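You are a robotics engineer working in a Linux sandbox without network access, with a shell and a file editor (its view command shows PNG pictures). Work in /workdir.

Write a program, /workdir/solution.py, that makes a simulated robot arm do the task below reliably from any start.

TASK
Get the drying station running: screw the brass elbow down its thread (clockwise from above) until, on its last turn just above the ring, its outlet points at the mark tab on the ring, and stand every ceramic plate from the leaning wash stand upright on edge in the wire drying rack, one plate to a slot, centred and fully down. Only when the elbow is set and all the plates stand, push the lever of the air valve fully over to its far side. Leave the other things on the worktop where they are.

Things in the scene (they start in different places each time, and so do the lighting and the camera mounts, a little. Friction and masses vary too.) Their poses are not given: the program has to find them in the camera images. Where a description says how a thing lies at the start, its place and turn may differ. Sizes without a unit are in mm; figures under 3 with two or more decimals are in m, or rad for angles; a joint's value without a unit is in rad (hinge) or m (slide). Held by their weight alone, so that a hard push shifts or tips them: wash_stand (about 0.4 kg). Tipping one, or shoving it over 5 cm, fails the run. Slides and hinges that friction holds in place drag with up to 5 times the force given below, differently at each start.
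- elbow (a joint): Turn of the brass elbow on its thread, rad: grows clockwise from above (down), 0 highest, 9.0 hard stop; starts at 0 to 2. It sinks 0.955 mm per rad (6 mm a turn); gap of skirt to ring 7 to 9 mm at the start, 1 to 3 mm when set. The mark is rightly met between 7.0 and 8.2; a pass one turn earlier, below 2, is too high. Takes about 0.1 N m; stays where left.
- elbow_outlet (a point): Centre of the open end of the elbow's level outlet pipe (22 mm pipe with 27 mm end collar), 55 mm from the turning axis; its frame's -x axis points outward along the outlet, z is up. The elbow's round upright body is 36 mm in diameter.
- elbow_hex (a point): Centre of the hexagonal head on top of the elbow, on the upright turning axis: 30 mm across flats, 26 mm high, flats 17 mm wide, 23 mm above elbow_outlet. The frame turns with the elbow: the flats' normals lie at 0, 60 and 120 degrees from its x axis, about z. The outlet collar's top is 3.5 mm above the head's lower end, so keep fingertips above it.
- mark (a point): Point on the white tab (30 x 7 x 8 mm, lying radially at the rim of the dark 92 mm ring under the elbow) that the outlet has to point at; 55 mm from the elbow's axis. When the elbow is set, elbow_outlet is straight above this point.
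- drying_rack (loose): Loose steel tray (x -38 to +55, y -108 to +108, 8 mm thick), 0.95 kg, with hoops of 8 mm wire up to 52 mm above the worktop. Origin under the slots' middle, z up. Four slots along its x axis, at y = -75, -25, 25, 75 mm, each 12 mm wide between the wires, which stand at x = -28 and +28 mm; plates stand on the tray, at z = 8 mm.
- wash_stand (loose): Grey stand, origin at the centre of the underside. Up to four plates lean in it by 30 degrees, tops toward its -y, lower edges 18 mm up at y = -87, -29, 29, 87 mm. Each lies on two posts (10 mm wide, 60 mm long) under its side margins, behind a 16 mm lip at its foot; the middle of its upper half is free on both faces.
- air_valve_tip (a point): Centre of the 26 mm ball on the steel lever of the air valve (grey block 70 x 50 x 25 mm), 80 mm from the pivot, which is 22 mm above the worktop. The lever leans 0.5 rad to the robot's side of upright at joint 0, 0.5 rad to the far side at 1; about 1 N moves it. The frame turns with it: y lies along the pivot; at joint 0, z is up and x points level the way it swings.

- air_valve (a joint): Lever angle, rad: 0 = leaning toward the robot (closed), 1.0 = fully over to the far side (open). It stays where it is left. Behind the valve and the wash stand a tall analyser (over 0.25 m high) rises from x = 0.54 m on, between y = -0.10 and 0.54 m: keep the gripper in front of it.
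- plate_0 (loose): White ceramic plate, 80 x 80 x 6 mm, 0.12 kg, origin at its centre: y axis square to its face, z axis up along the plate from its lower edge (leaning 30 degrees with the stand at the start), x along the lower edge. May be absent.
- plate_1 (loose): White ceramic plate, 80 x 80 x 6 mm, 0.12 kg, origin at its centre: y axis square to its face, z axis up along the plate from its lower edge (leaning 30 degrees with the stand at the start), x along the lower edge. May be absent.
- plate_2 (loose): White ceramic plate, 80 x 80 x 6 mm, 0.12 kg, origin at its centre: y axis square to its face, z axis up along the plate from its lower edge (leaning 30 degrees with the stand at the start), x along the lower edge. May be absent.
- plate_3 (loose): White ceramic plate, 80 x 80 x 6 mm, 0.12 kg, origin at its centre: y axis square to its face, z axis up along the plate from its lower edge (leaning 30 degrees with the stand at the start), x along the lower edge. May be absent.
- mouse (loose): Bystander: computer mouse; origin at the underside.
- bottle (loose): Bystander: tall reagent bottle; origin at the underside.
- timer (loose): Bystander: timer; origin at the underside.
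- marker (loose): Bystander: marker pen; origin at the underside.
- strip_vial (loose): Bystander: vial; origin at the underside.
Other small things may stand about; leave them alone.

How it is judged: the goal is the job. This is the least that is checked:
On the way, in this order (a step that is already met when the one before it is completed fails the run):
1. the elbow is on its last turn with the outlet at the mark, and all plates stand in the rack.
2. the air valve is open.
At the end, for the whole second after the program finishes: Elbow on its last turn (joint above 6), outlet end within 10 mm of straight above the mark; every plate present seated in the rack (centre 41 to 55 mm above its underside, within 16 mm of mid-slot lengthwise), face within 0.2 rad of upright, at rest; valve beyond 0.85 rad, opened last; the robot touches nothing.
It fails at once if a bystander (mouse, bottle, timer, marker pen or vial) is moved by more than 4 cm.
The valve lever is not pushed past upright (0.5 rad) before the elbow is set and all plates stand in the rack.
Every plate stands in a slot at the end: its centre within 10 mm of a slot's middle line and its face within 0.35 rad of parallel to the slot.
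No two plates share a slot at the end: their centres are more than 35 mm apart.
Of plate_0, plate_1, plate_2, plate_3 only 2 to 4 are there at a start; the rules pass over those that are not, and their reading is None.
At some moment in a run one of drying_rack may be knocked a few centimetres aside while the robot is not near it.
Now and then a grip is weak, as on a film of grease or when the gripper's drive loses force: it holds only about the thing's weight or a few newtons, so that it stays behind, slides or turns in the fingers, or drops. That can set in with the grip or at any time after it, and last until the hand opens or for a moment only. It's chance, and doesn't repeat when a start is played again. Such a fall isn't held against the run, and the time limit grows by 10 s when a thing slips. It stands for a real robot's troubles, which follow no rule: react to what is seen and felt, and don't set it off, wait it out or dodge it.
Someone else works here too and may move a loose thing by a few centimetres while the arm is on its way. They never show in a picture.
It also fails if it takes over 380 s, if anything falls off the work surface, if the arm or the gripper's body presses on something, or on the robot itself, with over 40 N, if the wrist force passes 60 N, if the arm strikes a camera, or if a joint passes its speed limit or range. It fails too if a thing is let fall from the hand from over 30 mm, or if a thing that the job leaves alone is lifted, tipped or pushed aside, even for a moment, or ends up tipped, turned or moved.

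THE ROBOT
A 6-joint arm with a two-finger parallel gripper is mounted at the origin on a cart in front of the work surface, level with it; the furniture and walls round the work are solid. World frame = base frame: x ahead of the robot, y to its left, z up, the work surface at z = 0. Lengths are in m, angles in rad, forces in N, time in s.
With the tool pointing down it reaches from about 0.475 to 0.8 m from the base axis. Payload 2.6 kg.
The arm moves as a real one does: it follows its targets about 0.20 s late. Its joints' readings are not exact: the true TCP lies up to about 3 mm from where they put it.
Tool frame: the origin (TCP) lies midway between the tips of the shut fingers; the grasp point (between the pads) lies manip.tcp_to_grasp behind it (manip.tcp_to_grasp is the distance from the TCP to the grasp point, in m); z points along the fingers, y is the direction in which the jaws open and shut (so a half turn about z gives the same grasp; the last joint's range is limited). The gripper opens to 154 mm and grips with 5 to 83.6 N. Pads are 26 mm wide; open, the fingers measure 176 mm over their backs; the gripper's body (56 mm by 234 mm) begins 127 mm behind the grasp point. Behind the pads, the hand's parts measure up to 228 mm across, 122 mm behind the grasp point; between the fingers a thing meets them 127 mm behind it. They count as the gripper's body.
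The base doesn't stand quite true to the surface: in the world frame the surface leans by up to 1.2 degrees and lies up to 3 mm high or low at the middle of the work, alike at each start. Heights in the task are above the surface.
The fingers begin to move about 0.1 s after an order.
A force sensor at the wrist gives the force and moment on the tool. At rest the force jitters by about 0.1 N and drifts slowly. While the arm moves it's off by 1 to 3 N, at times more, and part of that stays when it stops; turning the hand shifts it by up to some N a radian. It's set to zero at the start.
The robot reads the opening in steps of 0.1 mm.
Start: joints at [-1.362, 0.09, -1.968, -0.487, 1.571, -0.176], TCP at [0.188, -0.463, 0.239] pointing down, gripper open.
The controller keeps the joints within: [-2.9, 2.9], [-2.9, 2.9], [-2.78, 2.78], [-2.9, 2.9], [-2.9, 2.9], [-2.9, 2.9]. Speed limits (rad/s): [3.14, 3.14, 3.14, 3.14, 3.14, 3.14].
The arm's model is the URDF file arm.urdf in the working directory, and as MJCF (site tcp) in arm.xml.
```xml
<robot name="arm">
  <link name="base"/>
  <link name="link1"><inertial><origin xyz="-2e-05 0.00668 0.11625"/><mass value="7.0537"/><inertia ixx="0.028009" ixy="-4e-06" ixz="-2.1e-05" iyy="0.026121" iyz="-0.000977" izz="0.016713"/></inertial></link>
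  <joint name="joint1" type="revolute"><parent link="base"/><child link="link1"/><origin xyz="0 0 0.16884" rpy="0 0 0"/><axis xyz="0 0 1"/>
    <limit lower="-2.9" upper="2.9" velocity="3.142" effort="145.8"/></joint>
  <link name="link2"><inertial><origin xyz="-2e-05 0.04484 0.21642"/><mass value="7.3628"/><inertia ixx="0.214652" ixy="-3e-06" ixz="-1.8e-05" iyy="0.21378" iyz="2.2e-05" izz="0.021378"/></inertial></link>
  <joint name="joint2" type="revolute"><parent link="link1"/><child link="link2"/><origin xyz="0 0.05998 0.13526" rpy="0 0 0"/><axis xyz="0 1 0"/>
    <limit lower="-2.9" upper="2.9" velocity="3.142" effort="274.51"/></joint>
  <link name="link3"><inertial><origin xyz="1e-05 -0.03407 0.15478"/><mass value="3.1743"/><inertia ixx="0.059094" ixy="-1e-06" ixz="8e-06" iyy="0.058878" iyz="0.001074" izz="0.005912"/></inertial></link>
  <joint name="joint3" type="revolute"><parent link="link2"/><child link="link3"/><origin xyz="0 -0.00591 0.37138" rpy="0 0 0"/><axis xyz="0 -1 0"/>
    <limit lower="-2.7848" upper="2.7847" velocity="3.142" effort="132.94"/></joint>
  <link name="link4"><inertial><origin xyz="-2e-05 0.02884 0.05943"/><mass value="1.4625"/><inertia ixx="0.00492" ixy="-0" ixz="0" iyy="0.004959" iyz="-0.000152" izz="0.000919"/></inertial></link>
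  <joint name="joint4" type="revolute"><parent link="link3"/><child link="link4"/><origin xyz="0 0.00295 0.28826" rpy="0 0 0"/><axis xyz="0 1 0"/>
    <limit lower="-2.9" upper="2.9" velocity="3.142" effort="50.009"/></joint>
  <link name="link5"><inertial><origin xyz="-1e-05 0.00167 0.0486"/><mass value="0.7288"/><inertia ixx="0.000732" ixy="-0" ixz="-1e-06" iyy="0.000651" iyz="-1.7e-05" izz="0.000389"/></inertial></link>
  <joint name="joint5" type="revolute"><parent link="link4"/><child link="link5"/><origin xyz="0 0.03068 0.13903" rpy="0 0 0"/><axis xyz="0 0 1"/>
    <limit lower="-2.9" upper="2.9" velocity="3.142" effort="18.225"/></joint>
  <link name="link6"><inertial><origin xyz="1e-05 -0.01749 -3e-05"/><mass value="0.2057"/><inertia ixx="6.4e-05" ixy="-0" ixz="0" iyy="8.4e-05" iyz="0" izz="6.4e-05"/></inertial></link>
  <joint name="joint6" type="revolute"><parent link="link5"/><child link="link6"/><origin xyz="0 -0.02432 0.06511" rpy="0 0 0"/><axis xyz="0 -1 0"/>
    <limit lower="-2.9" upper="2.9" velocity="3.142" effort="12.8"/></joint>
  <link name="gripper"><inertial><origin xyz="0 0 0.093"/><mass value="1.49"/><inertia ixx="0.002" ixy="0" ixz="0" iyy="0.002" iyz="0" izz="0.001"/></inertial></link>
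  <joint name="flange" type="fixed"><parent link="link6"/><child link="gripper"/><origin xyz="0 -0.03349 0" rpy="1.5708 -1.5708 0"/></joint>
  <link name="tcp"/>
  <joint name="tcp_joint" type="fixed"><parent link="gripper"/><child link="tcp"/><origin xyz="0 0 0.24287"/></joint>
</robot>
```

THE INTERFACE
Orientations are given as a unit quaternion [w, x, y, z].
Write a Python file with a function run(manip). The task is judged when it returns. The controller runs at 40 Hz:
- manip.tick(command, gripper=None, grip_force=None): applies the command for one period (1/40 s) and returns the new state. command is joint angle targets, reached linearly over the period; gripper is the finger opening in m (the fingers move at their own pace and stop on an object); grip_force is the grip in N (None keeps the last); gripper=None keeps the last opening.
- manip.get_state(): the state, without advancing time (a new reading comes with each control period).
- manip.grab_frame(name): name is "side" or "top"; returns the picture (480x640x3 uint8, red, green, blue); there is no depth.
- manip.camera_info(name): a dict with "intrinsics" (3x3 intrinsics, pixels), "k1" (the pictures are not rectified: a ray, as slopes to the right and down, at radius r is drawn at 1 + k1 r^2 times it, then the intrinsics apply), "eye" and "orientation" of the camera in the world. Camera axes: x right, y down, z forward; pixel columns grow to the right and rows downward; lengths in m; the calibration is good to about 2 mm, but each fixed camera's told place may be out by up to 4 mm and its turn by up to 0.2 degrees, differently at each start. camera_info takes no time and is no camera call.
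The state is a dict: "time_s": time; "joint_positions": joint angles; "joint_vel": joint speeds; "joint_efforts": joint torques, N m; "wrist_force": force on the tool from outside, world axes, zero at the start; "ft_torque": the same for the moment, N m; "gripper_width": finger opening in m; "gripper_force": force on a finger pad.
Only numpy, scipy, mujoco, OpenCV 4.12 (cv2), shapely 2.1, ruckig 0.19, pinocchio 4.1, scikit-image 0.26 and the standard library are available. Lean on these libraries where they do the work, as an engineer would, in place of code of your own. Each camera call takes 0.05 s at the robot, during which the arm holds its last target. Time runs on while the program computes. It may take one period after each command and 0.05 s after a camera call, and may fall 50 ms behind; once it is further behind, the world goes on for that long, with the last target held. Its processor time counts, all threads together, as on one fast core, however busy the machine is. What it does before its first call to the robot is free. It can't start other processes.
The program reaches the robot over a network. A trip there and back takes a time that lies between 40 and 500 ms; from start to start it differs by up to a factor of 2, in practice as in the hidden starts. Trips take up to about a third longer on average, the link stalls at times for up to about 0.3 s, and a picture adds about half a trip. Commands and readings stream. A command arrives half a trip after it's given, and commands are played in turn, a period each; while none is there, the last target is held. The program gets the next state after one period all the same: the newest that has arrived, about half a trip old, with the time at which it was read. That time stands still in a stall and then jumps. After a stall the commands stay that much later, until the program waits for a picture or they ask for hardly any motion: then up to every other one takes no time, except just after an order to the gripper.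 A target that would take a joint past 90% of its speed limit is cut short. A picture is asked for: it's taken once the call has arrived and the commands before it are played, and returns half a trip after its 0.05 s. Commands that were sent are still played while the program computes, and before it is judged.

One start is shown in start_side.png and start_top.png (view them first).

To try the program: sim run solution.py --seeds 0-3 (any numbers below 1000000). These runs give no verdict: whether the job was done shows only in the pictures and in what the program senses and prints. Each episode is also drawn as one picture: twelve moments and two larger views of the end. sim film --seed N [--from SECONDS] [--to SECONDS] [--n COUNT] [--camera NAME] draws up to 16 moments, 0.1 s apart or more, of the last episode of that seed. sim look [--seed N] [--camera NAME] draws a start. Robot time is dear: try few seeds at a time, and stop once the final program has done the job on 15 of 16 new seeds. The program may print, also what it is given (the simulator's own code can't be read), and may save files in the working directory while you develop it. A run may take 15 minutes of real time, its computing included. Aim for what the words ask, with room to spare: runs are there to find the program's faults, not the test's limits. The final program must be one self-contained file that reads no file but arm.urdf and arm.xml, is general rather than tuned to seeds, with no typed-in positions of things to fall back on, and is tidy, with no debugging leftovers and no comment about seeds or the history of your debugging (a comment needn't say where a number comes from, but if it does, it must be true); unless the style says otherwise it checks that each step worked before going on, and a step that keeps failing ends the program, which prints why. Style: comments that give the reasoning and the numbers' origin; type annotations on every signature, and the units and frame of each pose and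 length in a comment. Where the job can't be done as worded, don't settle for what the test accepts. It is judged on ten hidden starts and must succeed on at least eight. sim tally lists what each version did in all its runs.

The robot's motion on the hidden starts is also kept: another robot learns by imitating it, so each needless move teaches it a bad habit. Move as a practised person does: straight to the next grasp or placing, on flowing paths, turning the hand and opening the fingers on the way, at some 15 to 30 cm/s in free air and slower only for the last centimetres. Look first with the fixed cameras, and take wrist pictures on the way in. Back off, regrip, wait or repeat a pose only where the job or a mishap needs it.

View /workdir/start_side.png

View /workdir/start_top.png

```bash
cd /workdir; ls -la; cat arm.xml; sim --help; nproc; free -g; python -V
```

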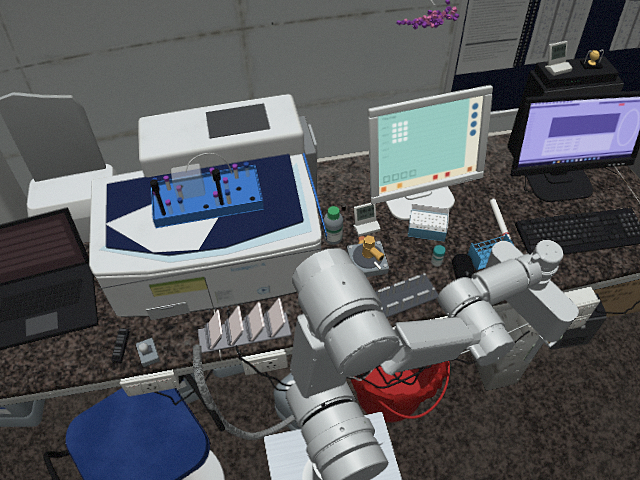

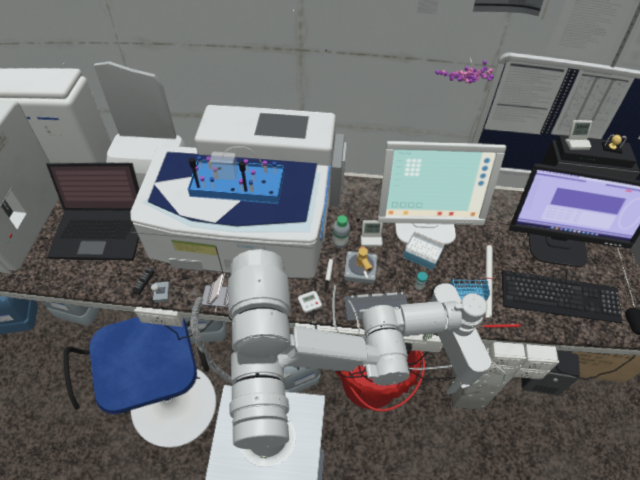

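```text
total 964
drwxr-xr-x  3 agent agent   4096 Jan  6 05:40 .
drwxr-xr-x 23 root  root    4096 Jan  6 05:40 ..
-rw-r--r--  1 agent agent   3056 Jan  1  1970 arm.urdf
-rw-r--r--  1 agent agent   2093 Jan  1  1970 arm.xml
drwxr-xr-x  2 agent agent   4096 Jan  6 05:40 pics
-rw-r--r--  1 agent agent 575711 Jan  1  1970 start_side.png
-rw-r--r--  1 agent agent 387046 Jan  1  1970 start_top.png
<mujoco model="arm">
  <compiler angle="radian" eulerseq="XYZ"/>
  <worldbody>
    <body name="link1" pos="0 0 0.16884" euler="0 0 0">
      <joint name="joint1" axis="0 0 1" range="-2.9 2.9" armature="2.1"/>
      <inertial pos="-2e-05 0.00668 0.11625" mass="7.0537" fullinertia="0.028009 0.026121 0.016713 -4e-06 -2.1e-05 -0.000977"/>
      <body name="link2" pos="0 0.05998 0.13526" euler="0 0 0">
        <joint name="joint2" axis="0 1 0" range="-2.9 2.9" armature="5.19"/>
        <inertial pos="-2e-05 0.04484 0.21642" mass="7.3628" fullinertia="0.214652 0.21378 0.021378 -3e-06 -1.8e-05 2.2e-05"/>
        <body name="link3" pos="0 -0.00591 0.37138" euler="0 0 0">
          <joint name="joint3" axis="0 -1 0" range="-2.7848 2.7847" armature="1.75"/>
          <inertial pos="1e-05 -0.03407 0.15478" mass="3.1743" fullinertia="0.059094 0.058878 0.005912 -1e-06 8e-06 0.001074"/>
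          <body name="link4" pos="0 0.00295 0.28826" euler="0 0 0">
            <joint name="joint4" axis="0 1 0" range="-2.9 2.9" armature="0.254"/>
            <inertial pos="-2e-05 0.02884 0.05943" mass="1.4625" fullinertia="0.00492 0.004959 0.000919 -0 0 -0.000152"/>
            <body name="link5" pos="0 0.03068 0.13903" euler="0 0 0">
              <joint name="joint5" axis="0 0 1" range="-2.9 2.9" armature="0.112"/>
              <inertial pos="-1e-05 0.00167 0.0486" mass="0.7288" fullinertia="0.000732 0.000651 0.000389 -0 -1e-06 -1.7e-05"/>
              <body name="link6" pos="0 -0.02432 0.06511" euler="0 0 0">
                <joint name="joint6" axis="0 -1 0" range="-2.9 2.9" armature="0.0675"/>
                <inertial pos="1e-05 -0.01749 -3e-05" mass="0.2057" fullinertia="6.4e-05 8.4e-05 6.4e-05 -0 0 0"/>
                <body name="gripper" pos="0 -0.03349 0" euler="1.5708 -1.5708 0">
                  <inertial pos="0 0 0.093" mass="1.49" diaginertia="0.002 0.002 0.001"/>
                  <site name="tcp" pos="0 0 0.24287"/>
                </body>
              </body>
            </body>
          </body>
        </body>
      </body>
    </body>
  </worldbody>
</mujoco>usage: sim [-h] {run,look,film,tally} ...

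positional arguments:
  {run,look,film,tally}

options:
  -h, --help            show this help message and exit
4
               total        used        free      shared  buff/cache   available
Mem:               7           0           6           0           0           7
Swap:              0           0           0
Python 3.13.15
```

```bash
cd /workdir; for c in run look film tally; do sim $c --help; done; ls pics
cat > probe.py <<'E'
import numpy as np, cv2, pickle, time
def run(manip):
    print([a for a in dir(manip) if not a.startswith('_')], manip.tcp_to_grasp)
    print(manip.get_state())
    for n in ('side','top'):
        print(manip.camera_info(n))
        manip.grab_frame(n); print(manip.get_state()['time_s'])
E
sim run probe.py --seeds 0-1
```

```bash
cd /workdir; python -c "
import cv2
a=cv2.imread('start_side.png')[190:400,100:520]; b=cv2.imread('start_top.png')[190:360,110:530]
cv2.imwrite('/tmp/a.png',cv2.resize(cv2.vconcat([a,b]),None,fx=4,fy=4,interpolation=cv2.INTER_CUBIC))"
```

View /tmp/a.png

```text
usage: sim run [-h] [--seeds SEEDS] [--film] program

positional arguments:
  program

options:
  -h, --help     show this help message and exit
  --seeds SEEDS
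  --film
usage: sim look [-h] [--seed SEED] [--camera CAMERA]

options:
  -h, --help       show this help message and exit
  --seed SEED
  --camera CAMERA
usage: sim film [-h] [--seed SEED] [--from START] [--to STOP] [--n N]
                [--camera CAMERA]

options:
  -h, --help       show this help message and exit
  --seed SEED
  --from START
  --to STOP
  --n N
  --camera CAMERA
usage: sim tally [-h] [program]

positional arguments:
  program

options:
  -h, --help  show this help message and exit
seed 0: ran (1.92 s)
  peaks (forces smoothed over 0.04 s; joint_speed as a share of its limit): {'wrist_N': 0.29, 'joint_speed': 0.0}
  printed:
    ['IKError', 'camera_info', 'get_state', 'grab_frame', 'tcp_to_grasp', 'tick'] 0.0115
    {'time_s': 0.0, 'joint_positions': array([-1.36236071,  0.0942469 , -1.96789083, -0.48051007,  1.57079076,
           -0.1763289 ]), 'joint_vel': array([-8.38885572e-04,  2.47474454e-03,  1.39233666e-02,  2.87030394e-04,
           -2.74836653e-05,  6.24875802e-05]), 'joint_efforts': array([ 3.02236293e-01, -2.27519844e+01,  2.78591663e+01, -5.38560736e+00,
            2.74605741e-02,  4.19431651e-03]), 'wrist_force': array([0., 0., 0.]), 'ft_torque': array([-6.72903191e-05, -9.46796288e-04,  5.72726921e-04]), 'gripper_force': 0.0, 'gripper_width': 0.15428999999999998}
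    {'intrinsics': array([[592.9260714 ,   0.        , 316.67932775],
           [  0.        , 592.9260714 , 247.36550604],
           [  0.        ,   0.        ,   1.        ]]), 'k1': -0.17557914301867636, 'eye': array([-0.40179537,  0.11552107,  1.48108373]), 'orientation': array([ 0.20058639, -0.58974572,  0.74196435, -0.24789914])}
    0.225
    {'intrinsics': array([[503.0130242 ,   0.        , 316.94123124],
           [  0.        , 503.0130242 , 248.96927461],
           [  0.        ,   0.        ,   1.        ]]), 'k1': -0.13613657214981115, 'eye': array([-0.36958934, -0.13661988,  1.53786619]), 'orientation': array([-0.21731118,  0.69492888, -0.6525597 ,  0.20979881])}
    0.525
seed 1: ran (1.75 s)
  peaks (forces smoothed over 0.04 s; joint_speed as a share of its limit): {'wrist_N': 0.29, 'joint_speed': 0.0}
  printed:
    ['IKError', 'camera_info', 'get_state', 'grab_frame', 'tcp_to_grasp', 'tick'] 0.0115
    {'time_s': 0.0, 'joint_positions': array([-1.3623489 ,  0.09425772, -1.9679073 , -0.48052182,  1.5707941 ,
           -0.17629768]), 'joint_vel': array([-0.00143594,  0.00289563,  0.01405071,  0.00061043,  0.00163393,
            0.00081583]), 'joint_efforts': array([ 3.04531317e-01, -2.27658624e+01,  2.78644044e+01, -5.38403566e+00,
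            3.91555054e-02,  9.81649749e-03]), 'wrist_force': array([0., 0., 0.]), 'ft_torque': array([0.01097391, 0.00731552, 0.00413509]), 'gripper_force': 0.0, 'gripper_width': 0.15428999999999998}
    {'intrinsics': array([[592.9260714 ,   0.        , 316.67932775],
           [  0.        , 592.9260714 , 247.36550604],
           [  0.        ,   0.        ,   1.        ]]), 'k1': -0.17557914301867636, 'eye': array([-0.3840317 ,  0.12083366,  1.50383686]), 'orientation': array([ 0.19142583, -0.58952629,  0.74577912, -0.2441893 ])}
    0.1583
    {'intrinsics': array([[503.0130242 ,   0.        , 316.94123124],
           [  0.        , 503.0130242 , 248.96927461],
           [  0.        ,   0.        ,   1.        ]]), 'k1': -0.13613657214981115, 'eye': array([-0.36736943, -0.14807968,  1.53500389]), 'orientation': array([-0.21424983,  0.68553535, -0.66588609,  0.20182668])}
    0.3833
2 run
```

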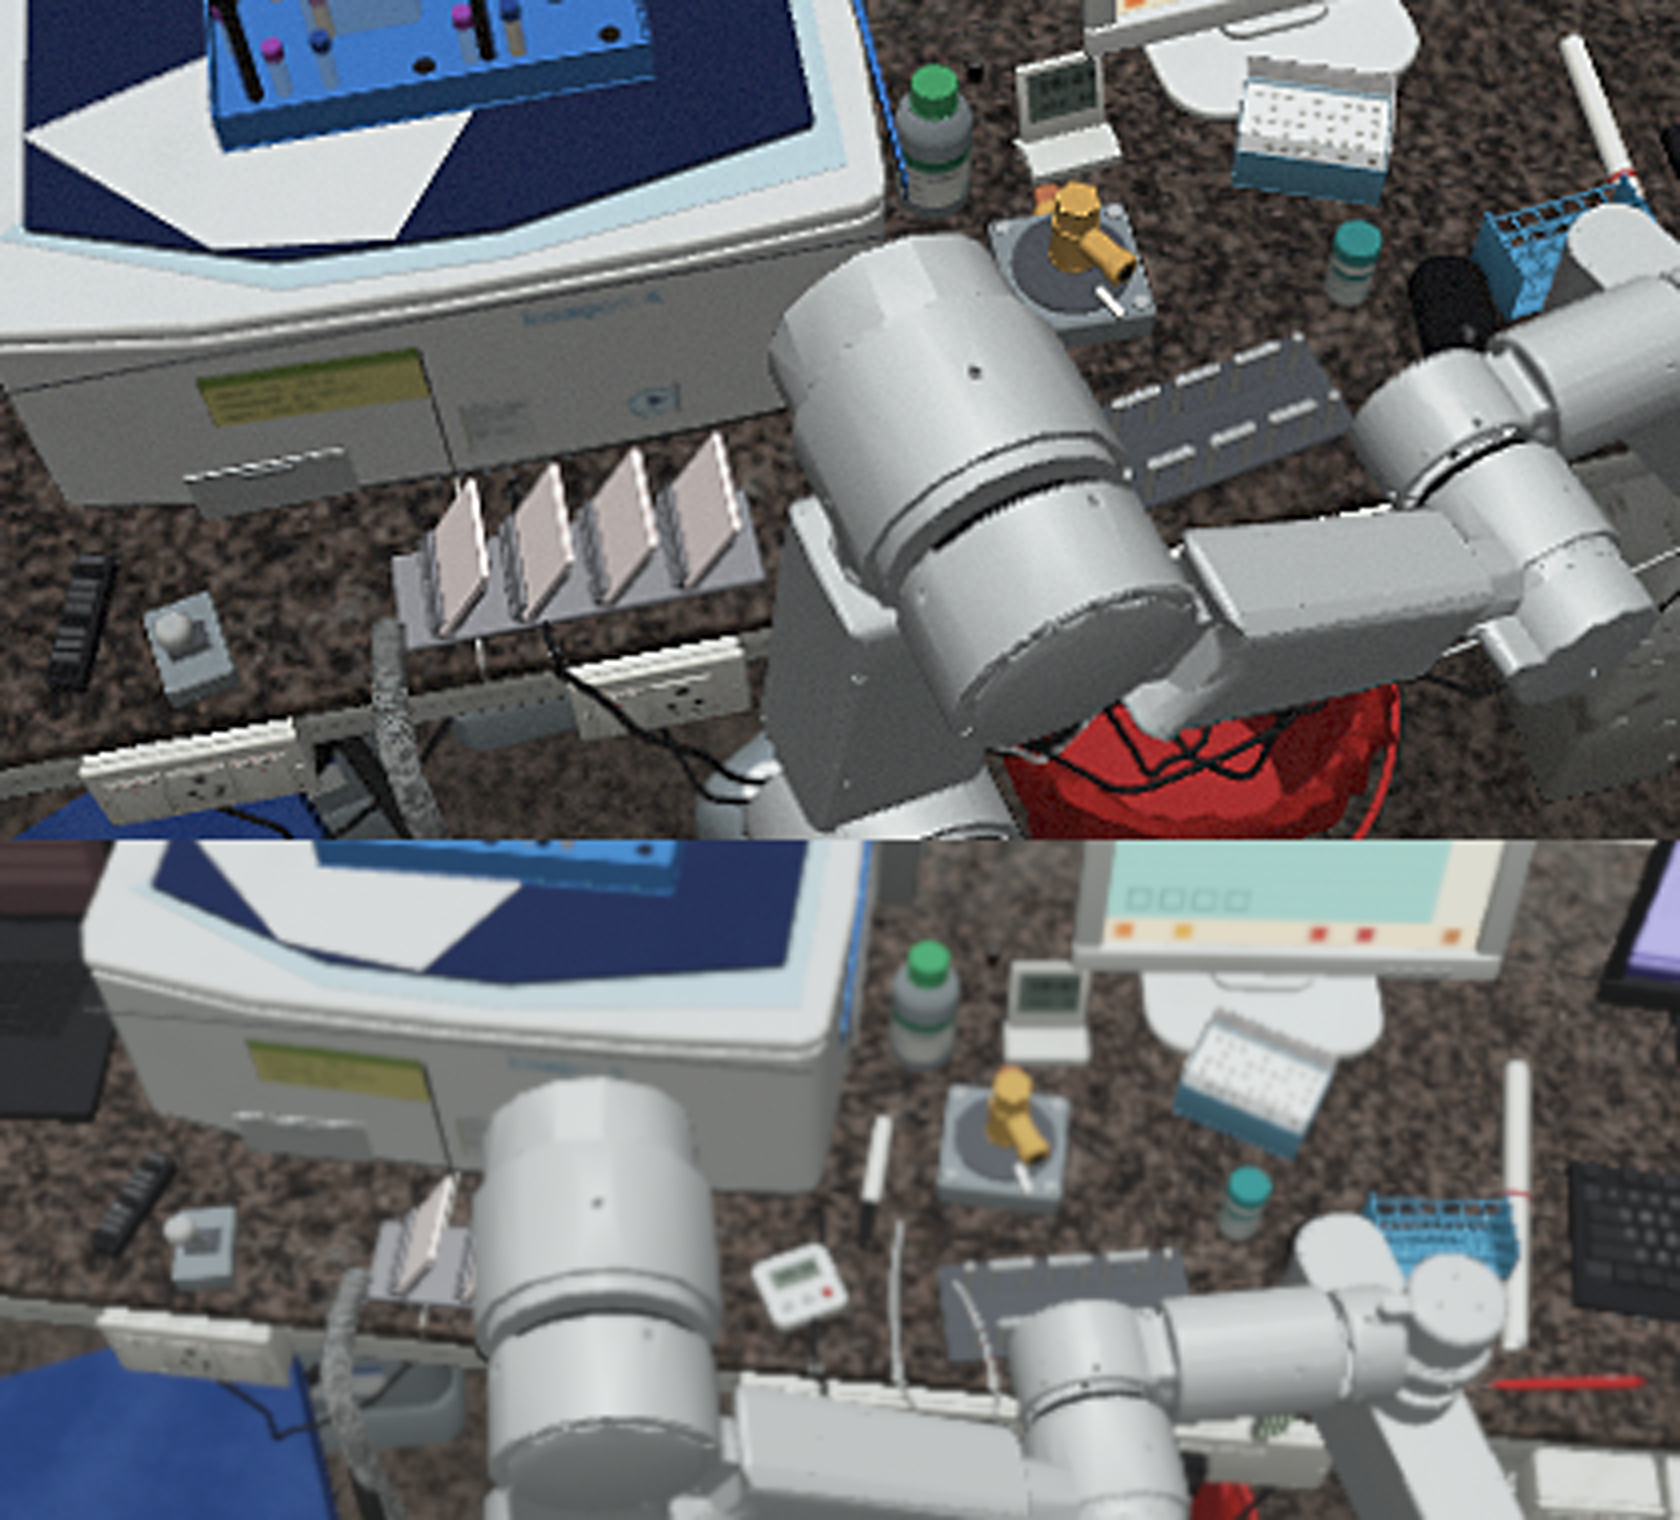

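```bash
cd /workdir; mkdir -p data; cat > probe.py <<'E'
import numpy as np, cv2, pickle, time, os
def run(manip):
    d={}
    for n in ('side','top'):
        d[n]=dict(info=manip.camera_info(n), imgs=[manip.grab_frame(n) for _ in range(3)])
    d['q']=manip.get_state()['joint_positions']
    k=len([f for f in os.listdir('data') if f.startswith('s')])
    name='data/s_%.5f.pkl'%abs(d['side']['info']['eye'][0])
    pickle.dump(d,open(name,'wb')); print(name, manip.get_state()['time_s'])
E
time sim run probe.py --seeds 0-15 | grep -v peaks; ls data pics
```

```text
seed 0: ran (3.21 s)
  printed:
    data/s_0.40180.pkl 1.825
seed 1: ran (2.59 s)
  printed:
    data/s_0.38403.pkl 1.2417
seed 2: ran (3.38 s)
  printed:
    data/s_0.37956.pkl 1.9833
seed 3: ran (2.61 s)
  printed:
    data/s_0.40199.pkl 1.2417
seed 4: ran (3.29 s)
  printed:
    data/s_0.39396.pkl 1.8917
seed 5: ran (3.33 s)
  printed:
    data/s_0.37114.pkl 1.9333
seed 6: ran (3.23 s)
  printed:
    data/s_0.39809.pkl 1.85
seed 7: ran (2.83 s)
  printed:
    data/s_0.40000.pkl 1.4583
seed 8: ran (3.28 s)
  printed:
    data/s_0.37341.pkl 1.9
seed 9: ran (3.2 s)
  printed:
    data/s_0.38360.pkl 1.8167
seed 10: ran (2.85 s)
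  printed:
    data/s_0.38704.pkl 1.4917
seed 11: ran (3.04 s)
  printed:
    data/s_0.39721.pkl 1.6667
seed 12: ran (2.9 s)
  printed:
    data/s_0.37784.pkl 1.5333
seed 13: ran (2.78 s)
  printed:
    data/s_0.37415.pkl 1.425
seed 14: ran (3.35 s)
  printed:
    data/s_0.36864.pkl 1.9583
seed 15: ran (2.71 s)
  printed:
    data/s_0.36699.pkl 1.35
16 run
data:
s_0.36699.pkl
s_0.36864.pkl
s_0.37114.pkl
s_0.37341.pkl
s_0.37415.pkl
s_0.37784.pkl
s_0.37956.pkl
s_0.38360.pkl
s_0.38403.pkl
s_0.38704.pkl
s_0.39396.pkl
s_0.39721.pkl
s_0.39809.pkl
s_0.40000.pkl
s_0.40180.pkl
s_0.40199.pkl

pics:

real	0m45.876s
user	0m0.039s
sys	0m0.004s
```

```bash
cd /workdir; i=0; for f in 0.40180 0.38403 0.37956 0.40199 0.39396 0.37114 0.39809 0.40000 0.37341 0.38360 0.38704 0.39721 0.37784 0.37415 0.36864 0.36699; do mv data/s_$f.pkl data/start$i.pkl; i=$((i+1)); done
cat > dev.py <<'E'
import numpy as np, cv2, pickle
from scipy.spatial.transform import Rotation as Ro
def load(i): return pickle.load(open(f'/workdir/data/start{i}.pkl','rb'))
def proj(info,P):
    q=info['orientation'];R=Ro.from_quat([*q[1:],q[0]]).as_matrix()
    c=(np.asarray(P,float)-info['eye'])@R; s=c[...,:2]/c[...,2:]
    s=s*(1+info['k1']*(s**2).sum(-1,keepdims=True));K=info['intrinsics']
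    return s*K[0,0]+K[:2,2]
def ortho(info,img,x0,x1,y0,y1,z,res=0.001):
    X,Y=np.meshgrid(np.arange(x1,x0,-res),np.arange(y1,y0,-res),indexing='ij')
    uv=proj(info,np.stack([X,Y,0*X+z],-1)).astype(np.float32)
    return cv2.remap(img,uv[...,0],uv[...,1],cv2.INTER_CUBIC)
def save(n,im): cv2.imwrite(n,im[...,::-1])
E
python -c "
from dev import *
for g in range(2):
  rows=[]
  for i in range(8*g,8*g+8):
    d=load(i); rows.append(np.hstack([ortho(d[n]['info'],d[n]['imgs'][0],0.3,0.78,-0.6,0.6,0,0.0015) for n in ('side','top')]))
  save(f'/tmp/o{g}.png',np.vstack(rows))
d=load(0)
for n in ('side','top'):
  a=np.array(d[n]['imgs'],float); print(a.std(0,ddof=1).mean())
"
```

View /tmp/o0.png

View /tmp/o1.png

```text
2.2940658331424575
0.3235384854703088
```

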